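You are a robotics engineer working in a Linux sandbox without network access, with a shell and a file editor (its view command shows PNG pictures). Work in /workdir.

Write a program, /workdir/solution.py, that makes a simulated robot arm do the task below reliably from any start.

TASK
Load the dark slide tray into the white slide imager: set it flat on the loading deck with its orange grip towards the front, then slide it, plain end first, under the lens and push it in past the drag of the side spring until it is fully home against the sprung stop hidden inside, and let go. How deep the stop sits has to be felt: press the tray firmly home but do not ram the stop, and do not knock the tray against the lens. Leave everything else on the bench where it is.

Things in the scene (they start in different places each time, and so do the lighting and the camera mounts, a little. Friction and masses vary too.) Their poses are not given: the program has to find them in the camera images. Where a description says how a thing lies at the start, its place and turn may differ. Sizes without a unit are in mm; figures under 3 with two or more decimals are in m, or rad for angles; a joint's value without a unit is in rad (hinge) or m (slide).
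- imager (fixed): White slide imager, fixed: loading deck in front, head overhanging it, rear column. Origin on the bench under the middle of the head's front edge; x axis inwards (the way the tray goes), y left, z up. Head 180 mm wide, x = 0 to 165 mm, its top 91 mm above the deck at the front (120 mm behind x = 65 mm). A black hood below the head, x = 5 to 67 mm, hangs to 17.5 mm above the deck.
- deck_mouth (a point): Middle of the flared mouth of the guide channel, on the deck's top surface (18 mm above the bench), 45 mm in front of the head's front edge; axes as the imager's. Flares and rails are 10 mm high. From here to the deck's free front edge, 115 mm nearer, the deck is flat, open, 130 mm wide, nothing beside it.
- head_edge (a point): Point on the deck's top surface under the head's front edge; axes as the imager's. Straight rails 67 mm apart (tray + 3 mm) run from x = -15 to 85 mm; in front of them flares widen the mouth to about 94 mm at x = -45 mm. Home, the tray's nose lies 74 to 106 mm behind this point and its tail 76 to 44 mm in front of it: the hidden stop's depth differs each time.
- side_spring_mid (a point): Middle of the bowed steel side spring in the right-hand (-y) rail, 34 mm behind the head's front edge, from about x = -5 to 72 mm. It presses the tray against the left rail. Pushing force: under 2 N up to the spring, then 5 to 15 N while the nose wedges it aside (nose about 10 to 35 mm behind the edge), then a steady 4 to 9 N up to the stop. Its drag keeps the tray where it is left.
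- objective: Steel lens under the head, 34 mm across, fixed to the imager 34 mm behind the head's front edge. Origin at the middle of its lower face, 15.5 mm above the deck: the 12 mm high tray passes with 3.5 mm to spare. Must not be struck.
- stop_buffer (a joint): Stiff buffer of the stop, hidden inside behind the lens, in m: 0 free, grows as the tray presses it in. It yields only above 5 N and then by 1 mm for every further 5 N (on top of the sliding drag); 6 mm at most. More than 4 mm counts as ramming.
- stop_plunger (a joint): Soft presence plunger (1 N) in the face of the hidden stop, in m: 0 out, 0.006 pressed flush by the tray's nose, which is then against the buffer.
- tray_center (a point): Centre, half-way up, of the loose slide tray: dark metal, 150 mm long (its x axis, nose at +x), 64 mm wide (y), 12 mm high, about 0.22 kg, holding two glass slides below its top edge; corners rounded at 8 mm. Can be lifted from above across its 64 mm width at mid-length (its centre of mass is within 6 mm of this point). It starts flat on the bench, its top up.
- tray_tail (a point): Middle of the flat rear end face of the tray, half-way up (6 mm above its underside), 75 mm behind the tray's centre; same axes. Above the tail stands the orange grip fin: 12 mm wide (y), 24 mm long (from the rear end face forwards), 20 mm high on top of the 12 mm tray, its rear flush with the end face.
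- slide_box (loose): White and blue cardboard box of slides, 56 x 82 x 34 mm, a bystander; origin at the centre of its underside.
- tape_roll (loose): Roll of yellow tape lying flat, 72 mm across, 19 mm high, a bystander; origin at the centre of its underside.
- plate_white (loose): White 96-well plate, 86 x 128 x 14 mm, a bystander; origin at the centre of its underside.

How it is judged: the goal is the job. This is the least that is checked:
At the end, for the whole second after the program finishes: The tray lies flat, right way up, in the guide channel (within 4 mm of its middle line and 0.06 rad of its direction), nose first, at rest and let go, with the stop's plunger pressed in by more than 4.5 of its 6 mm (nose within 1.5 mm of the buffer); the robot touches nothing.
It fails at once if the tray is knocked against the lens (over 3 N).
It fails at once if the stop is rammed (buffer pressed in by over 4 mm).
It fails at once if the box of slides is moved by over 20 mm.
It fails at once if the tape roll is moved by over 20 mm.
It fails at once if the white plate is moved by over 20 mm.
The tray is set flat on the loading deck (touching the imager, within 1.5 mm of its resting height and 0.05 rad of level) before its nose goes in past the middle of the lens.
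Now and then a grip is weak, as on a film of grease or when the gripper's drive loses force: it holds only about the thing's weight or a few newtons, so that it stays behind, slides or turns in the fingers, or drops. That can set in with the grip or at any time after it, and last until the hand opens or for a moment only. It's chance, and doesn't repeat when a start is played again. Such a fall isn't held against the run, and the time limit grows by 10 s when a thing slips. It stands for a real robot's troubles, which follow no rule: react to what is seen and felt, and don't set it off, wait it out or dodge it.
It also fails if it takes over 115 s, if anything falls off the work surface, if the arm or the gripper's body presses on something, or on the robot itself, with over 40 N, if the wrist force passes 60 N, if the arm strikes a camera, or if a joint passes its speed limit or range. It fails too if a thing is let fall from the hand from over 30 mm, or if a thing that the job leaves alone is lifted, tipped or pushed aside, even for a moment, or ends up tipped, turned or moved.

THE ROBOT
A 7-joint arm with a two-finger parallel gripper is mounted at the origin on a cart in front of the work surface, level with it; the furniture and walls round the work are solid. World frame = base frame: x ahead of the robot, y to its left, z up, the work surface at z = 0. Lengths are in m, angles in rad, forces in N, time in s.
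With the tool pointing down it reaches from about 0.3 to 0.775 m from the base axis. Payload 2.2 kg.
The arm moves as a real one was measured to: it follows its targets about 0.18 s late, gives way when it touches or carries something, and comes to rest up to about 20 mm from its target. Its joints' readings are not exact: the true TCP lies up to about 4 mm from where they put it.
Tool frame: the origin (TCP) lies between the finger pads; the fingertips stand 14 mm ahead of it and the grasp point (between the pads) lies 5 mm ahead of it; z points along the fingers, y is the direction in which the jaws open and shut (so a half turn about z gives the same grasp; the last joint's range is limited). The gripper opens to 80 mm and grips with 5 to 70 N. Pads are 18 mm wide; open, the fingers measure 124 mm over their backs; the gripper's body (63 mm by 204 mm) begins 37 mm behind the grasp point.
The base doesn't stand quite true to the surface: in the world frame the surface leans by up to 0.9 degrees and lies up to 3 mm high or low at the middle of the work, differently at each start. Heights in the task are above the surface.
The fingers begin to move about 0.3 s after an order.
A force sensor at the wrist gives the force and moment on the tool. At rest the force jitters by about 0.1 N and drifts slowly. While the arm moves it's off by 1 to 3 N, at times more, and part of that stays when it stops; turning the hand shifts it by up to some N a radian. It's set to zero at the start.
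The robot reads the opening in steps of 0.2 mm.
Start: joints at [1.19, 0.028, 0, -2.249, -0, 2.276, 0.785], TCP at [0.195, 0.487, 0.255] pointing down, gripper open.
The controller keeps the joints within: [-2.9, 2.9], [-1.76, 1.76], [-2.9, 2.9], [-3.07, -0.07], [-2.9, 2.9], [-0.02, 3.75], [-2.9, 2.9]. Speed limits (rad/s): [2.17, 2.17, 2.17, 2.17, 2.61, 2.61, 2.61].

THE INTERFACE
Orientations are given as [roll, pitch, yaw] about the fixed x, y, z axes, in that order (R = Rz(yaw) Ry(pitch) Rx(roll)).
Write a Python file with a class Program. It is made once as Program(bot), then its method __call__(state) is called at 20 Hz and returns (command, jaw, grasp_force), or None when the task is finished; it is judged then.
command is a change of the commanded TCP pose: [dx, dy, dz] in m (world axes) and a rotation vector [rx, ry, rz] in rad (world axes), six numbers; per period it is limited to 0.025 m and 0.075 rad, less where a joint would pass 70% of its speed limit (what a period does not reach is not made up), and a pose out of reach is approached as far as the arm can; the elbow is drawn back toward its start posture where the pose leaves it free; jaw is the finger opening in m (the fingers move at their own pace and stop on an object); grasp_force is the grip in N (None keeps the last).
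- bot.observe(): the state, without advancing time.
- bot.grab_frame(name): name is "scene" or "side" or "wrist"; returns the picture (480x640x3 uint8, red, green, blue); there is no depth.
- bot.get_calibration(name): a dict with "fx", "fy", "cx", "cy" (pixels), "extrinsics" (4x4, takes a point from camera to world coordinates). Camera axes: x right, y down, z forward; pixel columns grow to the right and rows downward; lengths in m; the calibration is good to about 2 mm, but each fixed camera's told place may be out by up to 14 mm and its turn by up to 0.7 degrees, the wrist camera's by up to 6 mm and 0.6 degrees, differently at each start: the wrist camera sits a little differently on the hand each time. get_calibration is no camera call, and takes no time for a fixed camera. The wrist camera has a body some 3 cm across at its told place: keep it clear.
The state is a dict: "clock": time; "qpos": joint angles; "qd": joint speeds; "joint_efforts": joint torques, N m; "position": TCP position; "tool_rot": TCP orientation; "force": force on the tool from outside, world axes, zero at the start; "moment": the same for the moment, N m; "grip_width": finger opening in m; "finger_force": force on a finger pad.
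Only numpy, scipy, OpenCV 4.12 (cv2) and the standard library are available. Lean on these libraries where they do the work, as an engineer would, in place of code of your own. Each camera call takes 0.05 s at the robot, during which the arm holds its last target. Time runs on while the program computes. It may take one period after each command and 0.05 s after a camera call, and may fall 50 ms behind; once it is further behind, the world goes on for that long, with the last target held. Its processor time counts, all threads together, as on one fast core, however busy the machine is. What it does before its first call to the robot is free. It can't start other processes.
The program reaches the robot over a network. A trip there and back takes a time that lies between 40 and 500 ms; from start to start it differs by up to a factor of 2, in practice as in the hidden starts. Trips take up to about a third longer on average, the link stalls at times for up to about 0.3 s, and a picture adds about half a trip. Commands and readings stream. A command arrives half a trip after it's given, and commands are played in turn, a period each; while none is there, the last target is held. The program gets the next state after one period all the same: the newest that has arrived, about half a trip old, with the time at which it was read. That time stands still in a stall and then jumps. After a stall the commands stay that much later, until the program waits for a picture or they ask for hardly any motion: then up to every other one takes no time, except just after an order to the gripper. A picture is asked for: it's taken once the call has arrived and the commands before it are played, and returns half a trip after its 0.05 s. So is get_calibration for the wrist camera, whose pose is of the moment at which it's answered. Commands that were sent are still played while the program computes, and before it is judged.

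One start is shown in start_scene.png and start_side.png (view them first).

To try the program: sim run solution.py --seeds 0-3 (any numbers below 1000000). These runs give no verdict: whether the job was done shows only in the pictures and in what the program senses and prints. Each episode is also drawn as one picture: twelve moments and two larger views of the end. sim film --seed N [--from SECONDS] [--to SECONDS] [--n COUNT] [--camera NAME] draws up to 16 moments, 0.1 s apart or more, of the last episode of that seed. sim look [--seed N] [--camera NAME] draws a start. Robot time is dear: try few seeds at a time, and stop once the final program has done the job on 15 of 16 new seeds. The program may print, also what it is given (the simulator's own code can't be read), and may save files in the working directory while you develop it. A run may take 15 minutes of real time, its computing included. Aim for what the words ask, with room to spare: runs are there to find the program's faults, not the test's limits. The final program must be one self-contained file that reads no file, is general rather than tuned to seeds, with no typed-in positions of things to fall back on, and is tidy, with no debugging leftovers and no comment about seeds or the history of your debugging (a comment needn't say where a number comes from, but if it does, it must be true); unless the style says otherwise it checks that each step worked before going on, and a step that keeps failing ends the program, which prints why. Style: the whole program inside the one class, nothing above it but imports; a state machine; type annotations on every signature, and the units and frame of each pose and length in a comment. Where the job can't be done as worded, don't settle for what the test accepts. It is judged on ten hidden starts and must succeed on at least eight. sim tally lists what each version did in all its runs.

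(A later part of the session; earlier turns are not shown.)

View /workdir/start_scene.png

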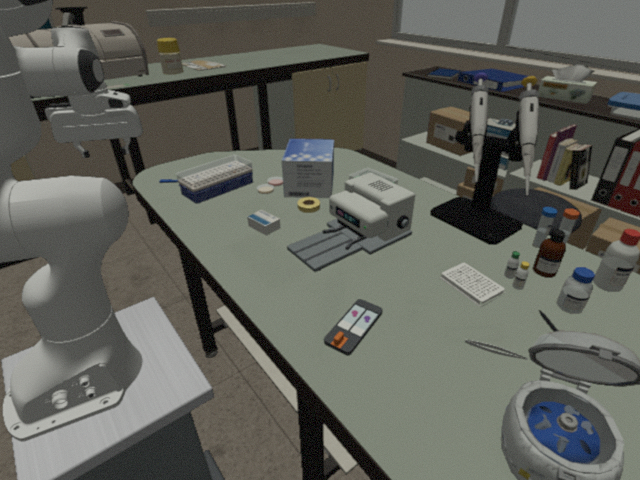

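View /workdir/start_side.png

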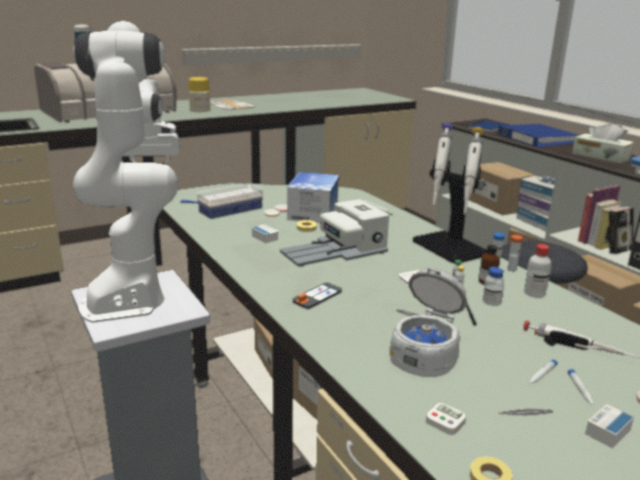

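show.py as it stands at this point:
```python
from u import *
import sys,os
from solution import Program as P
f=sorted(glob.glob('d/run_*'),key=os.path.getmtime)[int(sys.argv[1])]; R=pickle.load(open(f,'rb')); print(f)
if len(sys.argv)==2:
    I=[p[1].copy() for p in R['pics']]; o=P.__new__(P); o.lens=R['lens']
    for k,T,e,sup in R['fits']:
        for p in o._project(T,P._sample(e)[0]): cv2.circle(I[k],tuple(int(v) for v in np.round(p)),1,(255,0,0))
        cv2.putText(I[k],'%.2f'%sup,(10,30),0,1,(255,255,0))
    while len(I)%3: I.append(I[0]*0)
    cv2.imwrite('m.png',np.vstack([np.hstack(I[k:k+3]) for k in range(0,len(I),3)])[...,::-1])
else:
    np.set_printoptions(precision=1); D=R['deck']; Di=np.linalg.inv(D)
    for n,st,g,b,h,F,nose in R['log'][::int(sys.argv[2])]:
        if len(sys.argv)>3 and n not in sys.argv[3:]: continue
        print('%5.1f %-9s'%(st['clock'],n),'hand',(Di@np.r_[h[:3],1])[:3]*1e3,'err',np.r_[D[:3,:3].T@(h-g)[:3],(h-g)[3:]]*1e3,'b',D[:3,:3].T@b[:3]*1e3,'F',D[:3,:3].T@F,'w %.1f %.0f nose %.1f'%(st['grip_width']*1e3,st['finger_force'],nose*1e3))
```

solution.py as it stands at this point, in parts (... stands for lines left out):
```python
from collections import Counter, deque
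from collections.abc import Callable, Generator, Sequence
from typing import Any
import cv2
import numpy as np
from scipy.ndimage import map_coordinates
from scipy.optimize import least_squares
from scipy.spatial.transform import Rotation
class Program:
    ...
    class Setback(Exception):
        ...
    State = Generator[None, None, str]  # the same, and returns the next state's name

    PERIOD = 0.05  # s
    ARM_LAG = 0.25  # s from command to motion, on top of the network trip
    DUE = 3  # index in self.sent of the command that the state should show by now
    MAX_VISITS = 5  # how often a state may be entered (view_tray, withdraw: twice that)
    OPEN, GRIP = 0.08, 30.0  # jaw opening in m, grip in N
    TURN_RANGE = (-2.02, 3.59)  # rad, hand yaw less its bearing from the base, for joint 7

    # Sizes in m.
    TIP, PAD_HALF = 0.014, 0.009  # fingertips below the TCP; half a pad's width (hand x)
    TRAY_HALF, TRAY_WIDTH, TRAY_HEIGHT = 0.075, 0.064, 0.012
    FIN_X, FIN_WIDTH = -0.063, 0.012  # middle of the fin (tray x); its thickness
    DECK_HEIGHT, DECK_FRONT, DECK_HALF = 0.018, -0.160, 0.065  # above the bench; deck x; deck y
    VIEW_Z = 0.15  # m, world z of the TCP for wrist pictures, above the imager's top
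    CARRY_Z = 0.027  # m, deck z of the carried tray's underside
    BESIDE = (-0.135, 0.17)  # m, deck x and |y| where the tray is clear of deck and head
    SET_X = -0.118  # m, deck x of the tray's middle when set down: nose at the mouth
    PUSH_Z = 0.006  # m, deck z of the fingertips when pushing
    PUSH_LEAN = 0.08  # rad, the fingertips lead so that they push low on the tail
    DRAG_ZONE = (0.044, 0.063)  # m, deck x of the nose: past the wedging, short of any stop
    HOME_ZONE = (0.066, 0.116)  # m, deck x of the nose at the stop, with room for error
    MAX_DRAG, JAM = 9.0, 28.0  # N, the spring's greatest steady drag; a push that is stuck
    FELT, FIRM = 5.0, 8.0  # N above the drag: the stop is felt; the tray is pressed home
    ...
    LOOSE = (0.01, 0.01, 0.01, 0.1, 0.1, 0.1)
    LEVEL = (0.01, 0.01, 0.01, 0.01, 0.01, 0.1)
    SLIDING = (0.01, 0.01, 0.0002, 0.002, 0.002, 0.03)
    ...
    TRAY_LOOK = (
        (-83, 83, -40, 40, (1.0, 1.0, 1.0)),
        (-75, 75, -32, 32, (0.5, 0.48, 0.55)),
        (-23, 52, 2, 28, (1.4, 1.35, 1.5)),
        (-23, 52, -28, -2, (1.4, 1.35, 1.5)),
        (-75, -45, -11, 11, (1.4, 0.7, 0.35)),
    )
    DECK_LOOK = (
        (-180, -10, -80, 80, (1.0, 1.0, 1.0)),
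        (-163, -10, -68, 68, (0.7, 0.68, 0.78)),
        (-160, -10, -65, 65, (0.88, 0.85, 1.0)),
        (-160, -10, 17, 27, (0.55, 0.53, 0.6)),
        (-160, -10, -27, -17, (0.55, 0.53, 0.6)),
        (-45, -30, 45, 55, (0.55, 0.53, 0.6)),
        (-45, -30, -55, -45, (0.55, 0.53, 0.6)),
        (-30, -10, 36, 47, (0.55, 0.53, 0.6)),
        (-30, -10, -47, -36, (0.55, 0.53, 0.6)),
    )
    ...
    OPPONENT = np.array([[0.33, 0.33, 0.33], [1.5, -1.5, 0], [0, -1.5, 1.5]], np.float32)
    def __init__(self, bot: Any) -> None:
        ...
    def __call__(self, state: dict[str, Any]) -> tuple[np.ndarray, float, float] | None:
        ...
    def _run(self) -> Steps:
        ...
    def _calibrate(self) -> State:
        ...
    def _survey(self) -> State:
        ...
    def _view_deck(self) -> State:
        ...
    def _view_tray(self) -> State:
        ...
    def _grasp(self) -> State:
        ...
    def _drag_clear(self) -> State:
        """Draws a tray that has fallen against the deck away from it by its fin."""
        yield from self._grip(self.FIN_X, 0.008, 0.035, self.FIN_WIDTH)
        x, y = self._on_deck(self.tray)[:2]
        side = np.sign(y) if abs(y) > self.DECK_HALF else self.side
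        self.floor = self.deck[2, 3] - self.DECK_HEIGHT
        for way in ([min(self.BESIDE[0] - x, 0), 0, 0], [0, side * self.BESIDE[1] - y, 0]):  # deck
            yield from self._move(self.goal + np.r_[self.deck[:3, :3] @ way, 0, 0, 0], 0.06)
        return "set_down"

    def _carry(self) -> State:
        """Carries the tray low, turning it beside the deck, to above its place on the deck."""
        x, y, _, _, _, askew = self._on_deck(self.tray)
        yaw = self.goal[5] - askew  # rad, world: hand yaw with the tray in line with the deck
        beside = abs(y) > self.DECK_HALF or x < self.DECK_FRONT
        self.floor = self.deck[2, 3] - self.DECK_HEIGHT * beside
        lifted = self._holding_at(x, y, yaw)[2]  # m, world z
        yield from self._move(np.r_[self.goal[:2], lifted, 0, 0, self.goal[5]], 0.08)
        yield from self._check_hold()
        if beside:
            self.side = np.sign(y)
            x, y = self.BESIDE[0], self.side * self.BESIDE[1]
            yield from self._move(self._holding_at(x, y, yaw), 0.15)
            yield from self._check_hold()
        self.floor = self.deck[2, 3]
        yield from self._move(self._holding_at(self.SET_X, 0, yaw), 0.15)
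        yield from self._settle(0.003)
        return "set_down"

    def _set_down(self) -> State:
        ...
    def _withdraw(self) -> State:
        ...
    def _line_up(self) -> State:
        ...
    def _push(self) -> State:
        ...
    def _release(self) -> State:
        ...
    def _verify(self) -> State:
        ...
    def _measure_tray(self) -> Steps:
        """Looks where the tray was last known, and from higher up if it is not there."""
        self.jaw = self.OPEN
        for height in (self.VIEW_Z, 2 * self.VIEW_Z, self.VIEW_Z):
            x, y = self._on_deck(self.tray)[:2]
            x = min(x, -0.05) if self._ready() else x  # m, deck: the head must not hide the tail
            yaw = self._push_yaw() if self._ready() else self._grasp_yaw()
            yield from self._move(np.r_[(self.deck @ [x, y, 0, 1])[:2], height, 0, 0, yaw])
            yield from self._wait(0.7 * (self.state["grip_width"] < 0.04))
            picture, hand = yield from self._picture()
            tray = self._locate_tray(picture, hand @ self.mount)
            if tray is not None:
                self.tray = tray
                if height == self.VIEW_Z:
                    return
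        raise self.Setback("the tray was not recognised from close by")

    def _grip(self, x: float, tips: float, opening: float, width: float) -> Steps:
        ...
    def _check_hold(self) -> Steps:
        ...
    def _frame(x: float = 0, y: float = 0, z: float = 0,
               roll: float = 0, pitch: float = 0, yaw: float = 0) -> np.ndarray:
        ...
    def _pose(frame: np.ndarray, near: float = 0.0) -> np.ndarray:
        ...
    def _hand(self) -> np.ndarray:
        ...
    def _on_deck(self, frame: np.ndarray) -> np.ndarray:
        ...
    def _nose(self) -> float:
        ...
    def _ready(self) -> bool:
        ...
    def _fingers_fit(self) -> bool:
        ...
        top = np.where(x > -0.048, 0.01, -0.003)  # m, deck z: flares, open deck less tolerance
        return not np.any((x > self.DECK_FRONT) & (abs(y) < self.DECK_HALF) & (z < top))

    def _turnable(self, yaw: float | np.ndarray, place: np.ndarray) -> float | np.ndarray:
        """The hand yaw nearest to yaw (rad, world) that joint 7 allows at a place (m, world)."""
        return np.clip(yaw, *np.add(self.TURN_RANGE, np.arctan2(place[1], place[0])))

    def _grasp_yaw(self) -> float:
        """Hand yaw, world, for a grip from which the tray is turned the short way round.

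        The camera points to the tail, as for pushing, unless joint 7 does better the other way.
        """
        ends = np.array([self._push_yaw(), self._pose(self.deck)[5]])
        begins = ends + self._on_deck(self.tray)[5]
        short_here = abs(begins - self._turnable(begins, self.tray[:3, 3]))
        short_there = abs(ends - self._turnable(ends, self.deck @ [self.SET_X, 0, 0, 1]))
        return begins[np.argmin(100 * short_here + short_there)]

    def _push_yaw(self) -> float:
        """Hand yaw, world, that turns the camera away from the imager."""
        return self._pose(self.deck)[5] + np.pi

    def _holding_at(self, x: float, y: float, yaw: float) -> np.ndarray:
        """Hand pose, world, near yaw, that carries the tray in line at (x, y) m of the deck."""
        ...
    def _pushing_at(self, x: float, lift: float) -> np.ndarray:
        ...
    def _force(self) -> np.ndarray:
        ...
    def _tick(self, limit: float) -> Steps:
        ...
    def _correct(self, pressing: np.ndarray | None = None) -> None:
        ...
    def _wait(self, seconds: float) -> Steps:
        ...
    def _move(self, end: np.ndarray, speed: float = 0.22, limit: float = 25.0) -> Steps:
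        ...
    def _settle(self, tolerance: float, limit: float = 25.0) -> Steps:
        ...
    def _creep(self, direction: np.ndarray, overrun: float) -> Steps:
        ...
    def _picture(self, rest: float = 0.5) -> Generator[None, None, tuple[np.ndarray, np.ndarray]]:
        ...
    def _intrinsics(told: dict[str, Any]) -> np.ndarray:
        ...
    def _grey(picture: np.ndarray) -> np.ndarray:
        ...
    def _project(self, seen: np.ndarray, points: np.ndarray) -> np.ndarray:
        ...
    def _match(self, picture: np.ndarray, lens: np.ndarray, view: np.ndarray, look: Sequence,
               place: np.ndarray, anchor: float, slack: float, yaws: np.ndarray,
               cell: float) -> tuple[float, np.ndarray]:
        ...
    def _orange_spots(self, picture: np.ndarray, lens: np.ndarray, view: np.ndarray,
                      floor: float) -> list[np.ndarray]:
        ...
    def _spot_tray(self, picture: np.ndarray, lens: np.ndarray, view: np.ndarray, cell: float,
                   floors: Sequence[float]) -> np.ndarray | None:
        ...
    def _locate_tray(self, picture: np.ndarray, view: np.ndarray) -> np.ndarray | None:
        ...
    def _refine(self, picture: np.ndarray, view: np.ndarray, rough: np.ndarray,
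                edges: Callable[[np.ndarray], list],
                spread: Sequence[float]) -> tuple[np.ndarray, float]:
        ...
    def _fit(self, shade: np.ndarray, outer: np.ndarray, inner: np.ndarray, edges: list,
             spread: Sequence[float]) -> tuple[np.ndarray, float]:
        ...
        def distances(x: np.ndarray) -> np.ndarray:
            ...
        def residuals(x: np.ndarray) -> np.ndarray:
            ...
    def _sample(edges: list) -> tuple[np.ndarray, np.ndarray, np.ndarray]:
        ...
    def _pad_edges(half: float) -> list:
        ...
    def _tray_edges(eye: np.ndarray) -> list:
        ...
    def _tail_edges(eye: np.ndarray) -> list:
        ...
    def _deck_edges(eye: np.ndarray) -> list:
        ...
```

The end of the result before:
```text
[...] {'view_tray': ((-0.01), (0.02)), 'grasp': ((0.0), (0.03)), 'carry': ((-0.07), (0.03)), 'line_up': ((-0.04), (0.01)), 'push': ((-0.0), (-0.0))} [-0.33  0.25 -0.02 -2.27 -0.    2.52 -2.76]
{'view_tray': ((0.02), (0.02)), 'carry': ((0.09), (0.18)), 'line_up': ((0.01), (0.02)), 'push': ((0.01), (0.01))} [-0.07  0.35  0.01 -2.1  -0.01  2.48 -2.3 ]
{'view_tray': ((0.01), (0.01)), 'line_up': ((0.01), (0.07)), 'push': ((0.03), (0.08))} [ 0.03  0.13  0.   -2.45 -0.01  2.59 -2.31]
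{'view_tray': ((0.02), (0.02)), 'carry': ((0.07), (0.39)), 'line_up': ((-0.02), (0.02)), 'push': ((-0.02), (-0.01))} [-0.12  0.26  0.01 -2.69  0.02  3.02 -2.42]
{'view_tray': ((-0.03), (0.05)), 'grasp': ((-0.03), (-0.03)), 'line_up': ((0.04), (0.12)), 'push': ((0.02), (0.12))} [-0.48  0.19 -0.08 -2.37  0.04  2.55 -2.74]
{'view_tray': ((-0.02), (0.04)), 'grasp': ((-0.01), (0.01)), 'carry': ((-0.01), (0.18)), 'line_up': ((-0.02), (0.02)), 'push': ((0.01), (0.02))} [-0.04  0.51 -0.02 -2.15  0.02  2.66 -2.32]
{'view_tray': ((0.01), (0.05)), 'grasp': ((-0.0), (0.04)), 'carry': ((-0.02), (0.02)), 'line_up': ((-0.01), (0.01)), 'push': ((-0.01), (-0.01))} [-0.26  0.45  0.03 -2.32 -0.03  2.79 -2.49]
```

```bash
cd /workdir; cat > e6.py <<'E'
exec(open('ed.py').read())
rep("TURN_RANGE = (-2.02, 3.59)","TURN_RANGE = (-1.85, 3.55)")
block("    def _grasp_yaw","    def _push_yaw",'''    def _grasp_yaw(self) -> float:
        """Hand yaw, world, for the grip that suits joint 7 here and on the deck, turning least."""
        ends = np.repeat([self._push_yaw(), self._pose(self.deck)[5]], 3)  # camera to tail, to nose
        begins = ends + self._on_deck(self.tray)[5] + np.tile([0, -2 * np.pi, 2 * np.pi], 2)
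        short_here = abs(begins - self._turnable(begins, self.tray[:3, 3]))
        short_there = abs(ends - self._turnable(ends, self.deck @ [self.SET_X, 0, 0, 1]))
        turning = abs(begins - ends) + abs(ends - self._push_yaw())
        return begins[np.argmin(2000 * short_here + 200 * short_there + turning)]

''')
rep('''        x, y, _, _, _, askew = self._on_deck(self.tray)
        yaw = self.goal[5] - askew  # rad, world: hand yaw with the tray in line with the deck
''','''        x, y = self._on_deck(self.tray)[:2]
        yaw = self._push_yaw() if self.held[0, 0] < 0 else self._pose(self.deck)[5]  # hand, world
''')
open('solution.py','w').write(s)
E
python e6.py; cat > inj2.py <<'E'
np.set_printoptions(suppress=True)
class Inj(Dev):
    # first grip off-centre and feeble (tray turns); joint 7 range cut short; push repeated once
    TURN_RANGE=(-1.85,2.95)
    n=0; v=0
    def _grip(s,x,tips,o,w):
        s.n+=1
        s.GRIP=5. if s.n==1 else 30.
        yield from super()._grip(x+(.022 if s.n==1 else 0),tips,o,w)
    def _verify(s):
        r=yield from super()._verify(); s.v+=1
        return r if s.v>1 else 'view_tray'
Program=Inj
E
python mkdev.py inj2.py; sim run dev.py --seeds 8; python show.py -1;  python show.py -1 4 push release | tail -95
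```

View /workdir/m.png

```text
seed 8: ran (112.96 s, 3.38 s of it while the program computed)
  peaks (forces smoothed over 0.04 s; joint_speed as a share of its limit): {'wrist_N': 11.96, 'joint_speed': 0.5}
  printed:
    0.0 ['calibrate'] tray/deck [0. 0. 0. 0. 0. 0.] held [0. 0. 0.]
          fit 0.91 [ 0.9  0.2  0.1 -0.   0.   7. ]
    0.5 ['survey', 'view_deck'] tray/deck [ -135.3   275.1    -6.      0.      0.  -1663.2] held [0. 0. 0.]
          fit 1.00 [-1.8 -1.4  0.7 -2.4 -3.3 -3. ]
    6.2 ['view_tray'] tray/deck [ -131.7   271.1    -6.4     0.      0.  -1660.2] held [0. 0. 0.]
          fit 1.00 [  0.2  -0.3  -0.6  10.9 -14.8   6.5]
    9.2 ['grasp'] tray/deck [ -136.4   284.5    -6.6    10.9   -14.8 -1666.1] held [0. 0. 0.]
    15.9 ['carry'] tray/deck [ -136.4   284.5    -6.6    10.9   -14.8 -1666.1] held [22.  0. -4.]
    17.3 s, carry: the tray slipped out of the fingers.
    17.3 ['set_down', 'withdraw'] tray/deck [ -125.2   290.3    31.9    23.7    -1.5 -1688.6] held [22.  0. -4.]
    18.0 ['view_tray'] tray/deck [ -125.2   290.3    31.9    23.7    -1.5 -1688.6] held [22.  0. -4.]
          fit 1.00 [  0.3   1.   -0.4   6.3 -14.1 -24.6]
    20.6 ['grasp'] tray/deck [ -124.1   285.     -6.4     6.3   -14.1 -1634.8] held [22.  0. -4.]
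    26.4 ['carry'] tray/deck [ -124.1   285.     -6.4     6.3   -14.1 -1634.8] held [-0. -0. -4.]
          fit 0.76 [-0.  -0.1 -0.9  2.5  2.8  4.2]
          fit 0.86 [-4.1 -0.1 -0.  -0.2  3.   4.1]
    33.3 ['set_down'] tray/deck [ -124.1   285.     -6.4     6.3   -14.1 -1634.8] held [ 4.1 -0.  -4.9]
    38.1 ['withdraw'] tray/deck [-116.3    1.6   12.     2.4   -4.7 -366.1] held [ 4.1 -0.  -4.9]
    39.1 ['view_tray'] tray/deck [-116.3    1.6   12.     2.4   -4.7 -366.1] held [ 4.1 -0.  -4.9]
          fit 0.94 [  1.   -0.3   0.3 -20.4   0.5  -6. ]
    44.0 ['grasp'] tray/deck [-117.6   -1.6   12.3  -20.4    0.5 -366.2] held [ 4.1 -0.  -4.9]
    50.5 ['carry'] tray/deck [-117.6   -1.6   12.3  -20.4    0.5 -366.2] held [ 0.  0. -4.]
          fit 0.89 [-1.6 -0.  -0.1 10.4  5.3  5.7]
    53.5 ['set_down'] tray/deck [-117.6   -1.6   12.3  -20.4    0.5 -366.2] held [-1.6  0.  -4.1]
    59.1 ['withdraw'] tray/deck [-117.3   -0.7   12.6   -2.7   -3.1    1.9] held [-1.6  0.  -4.1]
    60.2 ['view_tray'] tray/deck [-117.3   -0.7   12.6   -2.7   -3.1    1.9] held [-1.6  0.  -4.1]
          fit 0.99 [ 0.2 -0.5  0.5  0.8  6.2 18.8]
    65.1 ['line_up'] tray/deck [-115.5   -4.1   12.     0.8    6.2    4.3] held [-1.6  0.  -4.1]
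    70.2 ['push'] tray/deck [-115.5   -4.1   12.     0.8    6.2    4.3] held [-1.6  0.  -4.1]
    Stop felt at 101 mm with 11.3 N; drag 2.5 N.
    86.2 ['release'] tray/deck [25.7 -0.  12.   0.   0.   0. ] held [-1.6  0.  -4.1]
    90.0 ['verify'] tray/deck [25.7 -0.  12.   0.   0.   0. ] held [-1.6  0.  -4.1]
          fit 0.91 [ 1.  -1.3 -0.  -0.1 -0.1  2.2]
    The tray is home, seen with its nose at 103 mm.
    92.5 ['view_tray'] tray/deck [28.3  4.1 12.  -0.1 -0.1  2.2] held [-1.6  0.  -4.1]
          fit 0.91 [ 0.9 -1.4 -0.  -0.1 -0.1  3.9]
    94.3 ['line_up'] tray/deck [28.2  4.4 12.  -0.1 -0.1  3.9] held [-1.6  0.  -4.1]
    98.9 ['push'] tray/deck [28.2  4.4 12.  -0.1 -0.1  3.9] held [-1.6  0.  -4.1]
    Stop felt at 100 mm with 10.9 N; drag 2.5 N.
    105.1 ['release'] tray/deck [24.9 -0.  12.   0.   0.   0. ] held [-1.6  0.  -4.1]
    108.8 ['verify'] tray/deck [24.9 -0.  12.   0.   0.   0. ] held [-1.6  0.  -4.1]
          fit 0.91 [ 1.  -1.2 -0.  -0.1 -0.2  3.1]
    The tray is home, seen with its nose at 103 mm.
    deck [ 0.558 -0.035  0.019  0.     0.     0.077] delay 0.6583
seed 8 drawn, picture: /workdir/pics/film_14_8.png
1 run
d/run_1799221006_4097.pkl
 81.0 push      hand [-77.9   2.7  19.8] err [-14.6   2.7  -0.2  -0.7   0.   -1. ] b [ 3.6 -1.6  1. ] F [-2.   2.5 -0. ] w 0.5 1 nose 82.2
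 81.2 push      hand [-75.8   2.9  19.8] err [-14.4   2.9  -0.1  -0.7   0.   -1.3] b [ 3.6 -1.7  0.9] F [-1.9  2.7 -0.3] w 0.5 1 nose 84.2
 81.4 push      hand [-74.    3.1  19.9] err [-14.4   3.1  -0.1  -0.7   0.2  -1.4] b [ 3.6 -1.8  0.9] F [-1.7  2.6 -0.2] w 0.5 1 nose 86.1
 81.6 push      hand [-72.    3.1  19.9] err [-14.2   3.1  -0.1  -0.7   0.3  -1.4] b [ 3.6 -1.9  0.8] F [-1.8  2.7 -0.3] w 0.5 1 nose 88.0
 81.8 push      hand [-70.2   3.1  19.9] err [-14.3   3.1  -0.1  -0.7   0.3  -1.5] b [ 3.6 -2.   0.8] F [-1.9  2.7 -0.3] w 0.5 1 nose 89.8
 82.0 push      hand [-68.3   3.2  19.9] err [-14.2   3.2  -0.1  -0.8   0.4  -1.5] b [ 3.6 -2.2  0.8] F [-2.2  2.5 -0. ] w 0.5 1 nose 91.8
 82.2 push      hand [-66.6   3.2  19.8] err [-14.3   3.2  -0.1  -0.7   0.2  -1.5] b [ 3.6 -2.3  0.9] F [-2.3  2.8  0. ] w 0.5 1 nose 93.4
 82.4 push      hand [-65.5   3.2  19.8] err [-15.    3.2  -0.1  -0.3  -1.4  -1.5] b [ 3.6 -2.3  1.1] F [-2.6  2.8  0.3] w 0.5 1 nose 94.5
 82.6 push      hand [-64.1   3.1  19.8] err [-15.4   3.1  -0.1  -0.1  -2.2  -1.5] b [ 3.6 -2.5  1.2] F [-2.6  2.6  0.2] w 0.5 2 nose 96.0
 82.8 push      hand [-62.5   3.1  19.8] err [-15.7   3.1  -0.1   0.1  -2.9  -1.4] b [ 3.6 -2.7  1.5] F [-2.8  2.7  0.7] w 0.5 2 nose 97.5
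 83.0 push      hand [-61.    3.2  19.8] err [-16.    3.2  -0.1   0.1  -2.9  -1.2] b [ 3.6 -2.6  1.6] F [-3.   3.   0.5] w 0.5 2 nose 99.0
 83.2 push      hand [-60.6   3.3  19.8] err [-17.4   3.3  -0.2   0.6  -4.9  -1.3] b [ 3.6 -2.6  2.1] F [-4.3  3.   1.5] w 0.5 2 nose 99.4
 83.4 push      hand [-60.5   3.3  19.9] err [-19.1   3.3  -0.1   1.2  -7.3  -1.5] b [ 3.6 -2.8  2.7] F [-4.9  3.   1.5] w 0.5 3 nose 99.5
 83.6 push      hand [-60.3   3.3  19.9] err [-20.8   3.3  -0.1   1.9  -9.9  -1.5] b [ 3.6 -2.8  3. ] F [-5.6  3.2  1.6] w 0.5 3 nose 99.6
 83.8 push      hand [-60.2   3.3  20. ] err [-22.5   3.3  -0.    2.4 -11.7  -1.6] b [ 3.6 -2.7  3.3] F [-6.7  3.2  1.7] w 0.5 4 nose 99.6
 84.0 push      hand [-60.1   3.3  20. ] err [-24.2   3.3   0.    2.7 -12.4  -1.6] b [ 3.6 -2.6  3.9] F [-7.2  3.5  1.7] w 0.5 4 nose 99.8
 84.2 push      hand [-59.9   3.4  20. ] err [-24.    3.4   0.    2.9 -12.6  -1. ] b [ 3.6 -2.6  3.9] F [-8.3  3.6  1.8] w 0.5 4 nose 100.0
 84.4 push      hand [-59.6   3.4  20. ] err [-23.7   3.4   0.    3.  -12.6  -0.5] b [ 3.6 -2.6  3.9] F [-8.9  3.7  2. ] w 0.5 5 nose 100.2
 84.6 push      hand [-59.5   3.5  20. ] err [-23.6   3.5   0.    3.1 -12.7  -0.1] b [ 3.6 -2.6  3.9] F [-9.7  3.8  2.1] w 0.5 5 nose 100.4
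 84.8 push      hand [-59.5   3.5  20. ] err [-23.6   3.5   0.    3.2 -12.8  -0. ] b [ 3.6 -2.6  3.9] F [-10.    3.7   2.2] w 0.5 5 nose 100.4
 85.0 push      hand [-59.5   3.5  20. ] err [-23.6   3.5   0.    3.2 -12.8  -0. ] b [ 3.6 -2.6  3.9] F [-10.    3.6   2.2] w 0.5 5 nose 100.4
 85.2 push      hand [-59.5   3.5  20. ] err [-26.    3.5   0.    3.2 -12.8  -0.7] b [ 3.6 -2.6  4.4] F [-10.    3.7   2.2] w 0.5 5 nose 100.4
 85.4 push      hand [-59.5   3.5  20. ] err [-26.    3.5   0.    3.2 -12.8  -0.7] b [ 3.6 -2.6  4.4] F [-10.    3.6   2.2] w 0.5 5 nose 100.4
 85.6 push      hand [-59.5   3.5  20. ] err [-26.    3.5   0.1   3.2 -12.7  -0.6] b [ 3.6 -2.6  4.4] F [-10.    3.6   2.2] w 0.5 5 nose 100.4
 85.8 push      hand [-59.2   3.5  20. ] err [-25.7   3.5   0.1   3.5 -13.6  -0.2] b [ 3.6 -2.6  4.4] F [-11.3   3.7   2.6] w 0.5 6 nose 100.7
 86.0 push      hand [-59.2   3.5  20. ] err [-25.7   3.5   0.1   3.5 -13.7  -0.2] b [ 3.6 -2.6  4.4] F [-11.3   3.5   2.6] w 0.5 6 nose 100.7
 86.2 release   hand [-59.2   3.5  20. ] err [-24.7   3.5  -0.    3.5 -13.8   0.1] b [ 3.6 -2.6  4.4] F [-11.3   3.6   2.6] w 0.5 6 nose 100.7
 86.4 release   hand [-59.2   3.5  20. ] err [-20.7   3.5  -0.4   3.5 -13.7   1.2] b [ 3.6 -2.6  4.4] F [-11.3   3.6   2.6] w 0.5 6 nose 100.7
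 86.6 release   hand [-59.2   3.5  20. ] err [-16.7   3.5  -0.8   3.5 -13.7   2.4] b [ 3.6 -2.6  4.4] F [-11.2   3.6   2.5] w 0.5 6 nose 100.7
 86.8 release   hand [-59.2   3.5  20. ] err [-12.7   3.5  -1.2   3.5 -13.7   3.6] b [ 3.6 -2.6  4.4] F [-11.3   3.6   2.6] w 0.5 6 nose 100.7
 87.0 release   hand [-59.2   3.5  20. ] err [ -8.7   3.5  -1.6   3.5 -13.7   4.7] b [ 3.6 -2.6  4.4] F [-11.3   3.5   2.6] w 0.5 6 nose 100.7
 87.2 release   hand [-59.2   3.5  20. ] err [ -4.8   3.5  -2.1   3.5 -13.9   6. ] b [ 3.6 -2.6  4.4] F [-11.    3.5   2.6] w 0.5 5 nose 100.6
 87.4 release   hand [-59.4   3.5  19.9] err [ -0.9   3.5  -2.5   3.5 -14.1   6.4] b [ 3.6 -2.6  4.4] F [-9.5  3.4  2.9] w 0.5 4 nose 100.5
 87.6 release   hand [-59.5   3.6  19.9] err [  2.9   3.6  -3.    3.5 -14.3   6.4] b [ 3.6 -2.6  4.4] F [-7.8  3.4  3.2] w 0.5 4 nose 100.3
 87.8 release   hand [-59.6   3.6  19.8] err [  6.8   3.6  -3.5   3.1 -13.1   6.2] b [ 3.6 -2.6  4.4] F [-6.2  3.4  3.3] w 0.5 3 nose 100.2
 88.0 release   hand [-60.2   3.7  19.7] err [10.2  3.7 -4.   2.  -8.5  6.1] b [ 3.6 -2.6  4.4] F [-4.7  3.4  3. ] w 0.5 2 nose 99.7
 88.2 release   hand [-60.8   3.8  19.7] err [13.6  3.8 -4.4  0.6 -2.9  5.7] b [ 3.6 -2.6  4.4] F [-2.5  2.9  1.8] w 0.5 1 nose 99.2
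 88.4 release   hand [-61.4   2.4  19.7] err [17.1  2.4 -4.8  0.1  3.7  3.6] b [ 3.6 -2.6  4.4] F [-0.7  1.7  0.3] w 0.5 0 nose 98.7
 88.6 release   hand [-63.   -0.1  20.4] err [19.4 -0.1 -4.5  1.1  8.   0.8] b [ 3.6 -2.6  4.4] F [0.4 0.5 0.2] w 0.5 0 nose 97.1
 88.8 release   hand [-66.7  -0.1  20.9] err [ 20.1  -0.1 -10.9   1.2   8.3   1.2] b [ 1.9 -2.5  6.2] F [0.4 0.2 0.3] w 0.5 0 nose 93.4
 89.0 release   hand [-70.8   0.   21.4] err [ 24.9   0.  -24.8   1.3   8.2   3.4] b [ 0.6 -2.5  6.9] F [0.3 0.3 0.3] w 0.5 0 nose 89.3
 89.2 release   hand [-74.7   0.   21.8] err [ 28.5   0.  -36.2   1.5   7.6   5. ] b [-0.5 -2.6  6.8] F [0.3 0.3 0.7] w 0.5 0 nose 85.4
 89.3 release   hand [-76.2   0.3  22.7] err [ 28.2   0.3 -42.6   1.4   7.1   5.3] b [-1.  -2.7  6.4] F [0.1 0.3 0.5] w 0.5 0 nose 83.9
 89.6 release   hand [-85.    0.2  38.7] err [ 19.4   0.2 -56.8  -3.3  18.3   0.3] b [-2.5 -2.8  5.6] F [0.3 0.1 0.4] w 0.5 0 nose 75.3
 89.8 release   hand [-92.    0.4  50.8] err [ 12.4   0.4 -75.1  -5.3  20.9  -2.4] b [-3.8 -2.8  5. ] F [ 0.3 -0.1  0.6] w 0.5 0 nose 68.3
 98.9 push      hand [-85.4   1.6  31.9] err [-20.    1.6  11.9 -13.4   0.3  -0.3] b [ 1.9 -1.7  0.9] F [-0.2  0.3  0.1] w 0.5 0 nose 74.7
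 99.1 push      hand [-79.8   2.3  31.1] err [-16.2   2.3  11.2 -12.6   5.2   3.5] b [ 1.9 -2.6 -1.7] F [-0.   0.1  0.1] w 0.5 0 nose 80.4
 99.3 push      hand [-74.9   2.1  27.4] err [-13.1   2.1   7.4 -10.2   5.6   7.1] b [ 1.9 -2.8 -2.6] F [-0.2  0.4  0.3] w 0.5 0 nose 85.3
 99.5 push      hand [-72.2   1.2  23.6] err [-12.2   1.2   3.6  -6.6   3.9   9.5] b [ 1.9 -2.6 -2.4] F [-0.4  0.3  0. ] w 0.5 0 nose 88.0
 99.7 push      hand [-70.3   0.2  21.1] err [-12.2   0.2   1.2  -3.8   3.2   8.2] b [ 1.9 -2.5 -2.2] F [-0.2  0.1  0.2] w 0.5 0 nose 89.8
 99.9 push      hand [-68.1  -0.3  19.5] err [-11.8  -0.3  -0.4  -2.3   4.    5.7] b [ 1.9 -2.5 -1.9] F [0.  0.1 0.3] w 0.5 0 nose 92.0
100.1 push      hand [-65.8  -0.1  19.3] err [-11.3  -0.1  -0.7  -2.1   6.2   2.8] b [ 1.9 -2.4 -1.9] F [ 0.1  0.2 -0. ] w 0.5 0 nose 94.3
100.3 push      hand [-63.8   0.2  19.7] err [-11.1   0.2  -0.3  -2.5   9.    0.5] b [ 1.9 -2.4 -1.9] F [-0.   0.3 -0. ] w 0.5 0 nose 96.4
100.5 push      hand [-61.6   0.2  19.8] err [-10.8   0.2  -0.1  -2.9  11.5  -0.6] b [ 1.9 -2.5 -1.9] F [-0.2  0.1  0.2] w 0.5 0 nose 98.6
100.7 push      hand [-61.1   0.1  19.7] err [-12.1   0.1  -0.2  -2.    8.2  -0.8] b [ 1.9 -2.4 -1.2] F [-1.4  0.2  1.1] w 0.5 1 nose 99.0
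100.9 push      hand [-61.1   0.1  19.8] err [-13.9   0.1  -0.2  -0.9   3.8  -0.8] b [ 1.9 -2.4 -0.4] F [-2.5  0.1  1.8] w 0.5 1 nose 99.0
101.1 push      hand [-61.    0.   19.8] err [-15.6   0.   -0.2   0.5  -2.1  -0.7] b [ 1.9 -2.3  0.2] F [-3.6  0.3  2.5] w 0.5 2 nose 99.0
101.3 push      hand [-61.   -0.   19.9] err [-17.4  -0.   -0.1   2.   -7.9  -0.6] b [ 1.9 -2.2  1.1] F [-5.   0.3  3.2] w 0.5 3 nose 99.0
101.5 push      hand [-60.9  -0.1  19.9] err [-19.2  -0.1  -0.    2.8 -10.8  -0.5] b [ 1.9 -2.1  2.3] F [-6.1  0.4  3.6] w 0.5 3 nose 99.0
101.7 push      hand [-60.8  -0.1  20. ] err [-20.9  -0.1   0.    3.3 -12.2  -0.3] b [ 1.9 -2.   3.3] F [-7.1  0.3  3.9] w 0.5 4 nose 99.0
101.9 push      hand [-60.8  -0.1  20. ] err [-21.3  -0.1   0.1   3.7 -13.1   0.2] b [ 1.9 -2.   3.5] F [-8.   0.2  3.8] w 0.5 4 nose 99.1
102.1 push      hand [-60.6  -0.1  20.1] err [-21.2  -0.1   0.1   4.1 -13.8   0.7] b [ 1.9 -2.   3.5] F [-8.6  0.1  3.2] w 0.5 4 nose 99.2
102.3 push      hand [-60.5  -0.1  20.2] err [-21.1  -0.1   0.2   4.2 -14.1   0.9] b [ 1.9 -2.   3.5] F [-8.8 -0.   2. ] w 0.5 4 nose 99.3
102.5 push      hand [-60.5  -0.1  20.2] err [-21.1  -0.1   0.2   4.4 -14.4   1. ] b [ 1.9 -2.   3.5] F [-8.9 -0.   1.5] w 0.5 4 nose 99.3
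102.7 push      hand [-60.5  -0.1  20.2] err [-21.1  -0.1   0.2   4.5 -14.4   1. ] b [ 1.9 -2.   3.5] F [-8.9 -0.1  1.6] w 0.5 4 nose 99.3
102.9 push      hand [-60.5  -0.1  20.2] err [-23.5  -0.1   0.2   4.6 -14.3   0.3] b [ 1.9 -2.   3.8] F [-9.  -0.1  1.6] w 0.5 4 nose 99.3
103.1 push      hand [-60.5  -0.1  20.2] err [-23.5  -0.1   0.2   4.7 -14.3   0.3] b [ 1.9 -2.   3.8] F [-9.1 -0.2  1.7] w 0.5 4 nose 99.3
103.3 push      hand [-60.5  -0.1  20.2] err [-23.5  -0.1   0.2   4.8 -14.3   0.3] b [ 1.9 -2.   3.8] F [-9.  -0.2  1.7] w 0.5 4 nose 99.3
103.5 push      hand [-60.2  -0.1  20.2] err [-23.3  -0.1   0.3   5.  -14.4   0.7] b [ 1.9 -2.   3.8] F [-9.3 -0.1  1.3] w 0.5 5 nose 99.6
103.7 push      hand [-60.2  -0.1  20.2] err [-23.3  -0.1   0.3   5.1 -14.6   0.9] b [ 1.9 -2.   3.8] F [-9.8 -0.2  1.4] w 0.5 5 nose 99.6
103.9 push      hand [-60.2  -0.1  20.2] err [-23.2  -0.1   0.3   5.1 -14.6   1. ] b [ 1.9 -2.   3.8] F [-9.8 -0.2  1.4] w 0.5 5 nose 99.6
104.1 push      hand [-60.2  -0.1  20.2] err [-25.7  -0.1   0.3   5.1 -14.6   0.4] b [ 1.9 -2.   4.1] F [-9.8 -0.3  1.4] w 0.5 5 nose 99.6
104.3 push      hand [-60.2  -0.1  20.2] err [-25.7  -0.1   0.3   5.2 -14.6   0.4] b [ 1.9 -2.   4.1] F [-9.8 -0.4  1.3] w 0.5 5 nose 99.6
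104.5 push      hand [-60.1  -0.1  20.2] err [-25.5  -0.1   0.3   5.2 -14.3   0.5] b [ 1.9 -2.   4.1] F [-9.9 -0.3  1.3] w 0.5 5 nose 99.8
104.7 push      hand [-59.9  -0.1  20.2] err [-25.4  -0.1   0.3   5.4 -14.7   0.9] b [ 1.9 -2.   4.1] F [-10.8   0.    1.7] w 0.5 5 nose 99.9
104.9 push      hand [-59.9  -0.1  20.2] err [-25.4  -0.1   0.3   5.4 -14.7   0.9] b [ 1.9 -2.   4.1] F [-10.9   0.    1.7] w 0.5 5 nose 99.9
105.1 release   hand [-59.9  -0.1  20.2] err [-23.4  -0.1   0.1   5.5 -14.7   1.6] b [ 1.9 -2.   4.1] F [-10.9  -0.    1.7] w 0.5 5 nose 99.9
105.3 release   hand [-59.9  -0.1  20.2] err [-19.4  -0.1  -0.3   5.5 -14.7   2.8] b [ 1.9 -2.   4.1] F [-10.9  -0.1   1.7] w 0.5 5 nose 99.9
105.5 release   hand [-59.9  -0.1  20.2] err [-15.4  -0.1  -0.7   5.5 -14.7   4. ] b [ 1.9 -2.   4.1] F [-10.9  -0.1   1.7] w 0.5 5 nose 99.9
105.7 release   hand [-59.9  -0.1  20.2] err [-11.4  -0.1  -1.1   5.5 -14.7   5.1] b [ 1.9 -2.   4.1] F [-10.9  -0.2   1.7] w 0.5 5 nose 99.9
105.9 release   hand [-59.9  -0.2  20.2] err [ -7.4  -0.2  -1.5   5.5 -14.7   5.7] b [ 1.9 -2.   4.1] F [-11.   -0.    1.6] w 0.5 5 nose 99.9
106.1 release   hand [-60.   -0.1  20.2] err [ -3.5  -0.1  -2.    5.5 -14.9   5.9] b [ 1.9 -2.   4.1] F [-10.4   0.2   1.8] w 0.5 5 nose 99.8
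106.3 release   hand [-60.2  -0.1  20.1] err [  0.4  -0.1  -2.5   5.4 -15.1   5.5] b [ 1.9 -2.   4.1] F [-8.4  0.4  2.3] w 0.5 4 nose 99.7
106.5 release   hand [-60.3  -0.1  20. ] err [  4.2  -0.1  -2.9   5.4 -15.4   5. ] b [ 1.9 -2.   4.1] F [-7.1  0.5  2.7] w 0.5 3 nose 99.5
106.7 release   hand [-60.5  -0.1  20. ] err [  8.   -0.1  -3.4   4.9 -13.9   4.7] b [ 1.9 -2.   4.1] F [-5.3  0.7  2.5] w 0.5 2 nose 99.3
106.9 release   hand [-61.1  -0.   19.9] err [11.4 -0.  -3.8  3.9 -9.1  4.2] b [ 1.9 -2.   4.1] F [-3.5  0.6  1.6] w 0.5 1 nose 98.8
107.1 release   hand [-61.4  -0.   19.9] err [15.1 -0.  -4.2  2.6 -3.6  3.7] b [ 1.9 -2.   4.1] F [-1.1  0.5  0.4] w 0.5 0 nose 98.6
107.3 release   hand [-63.1  -0.4  20. ] err [17.4 -0.4 -4.6  2.1 -0.1  2.9] b [ 1.9 -2.   4.1] F [-0.1  0.4  0.1] w 0.5 0 nose 96.9
107.5 release   hand [-66.9  -0.6  20.2] err [17.1 -0.6 -8.1  2.5  0.2  2.6] b [ 1.  -1.6  5.9] F [0.1 0.4 0.1] w 0.5 0 nose 93.1
107.7 release   hand [-70.8  -0.6  20.7] err [ 21.4  -0.6 -19.9   2.8   0.1   4.3] b [-0.  -1.5  6.8] F [-0.2  0.4 -0.2] w 0.5 0 nose 89.2
107.9 release   hand [-75.   -0.6  21.2] err [ 26.1  -0.6 -32.6   3.    0.1   6.1] b [-0.8 -1.4  7. ] F [0.2 0.2 0. ] w 0.5 0 nose 85.0
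108.1 release   hand [-78.5  -0.2  24. ] err [ 26.8  -0.2 -35.9   2.5   0.8   7. ] b [-1.5 -1.5  6.6] F [ 0.   0.3 -0.2] w 0.5 0 nose 81.6
108.3 release   hand [-83.9  -0.1  34.5] err [ 21.3  -0.1 -43.9  -0.2   9.8   4.8] b [-2.4 -1.5  6.1] F [ 0.2  0.  -0.4] w 0.5 0 nose 76.3
108.5 release   hand [-92.4  -0.2  48.9] err [ 12.8  -0.2 -63.8  -2.7  18.8   2.7] b [-3.6 -1.3  5.5] F [-0.4  0.4 -0.5] w 0.5 0 nose 67.9
108.7 release   hand [-99.9   0.2  59.3] err [  5.3   0.2 -71.8  -3.9  20.3   1.3] b [-4.5 -1.5  5.1] F [-0.7  0.4  0.1] w 0.5 0 nose 60.4
```

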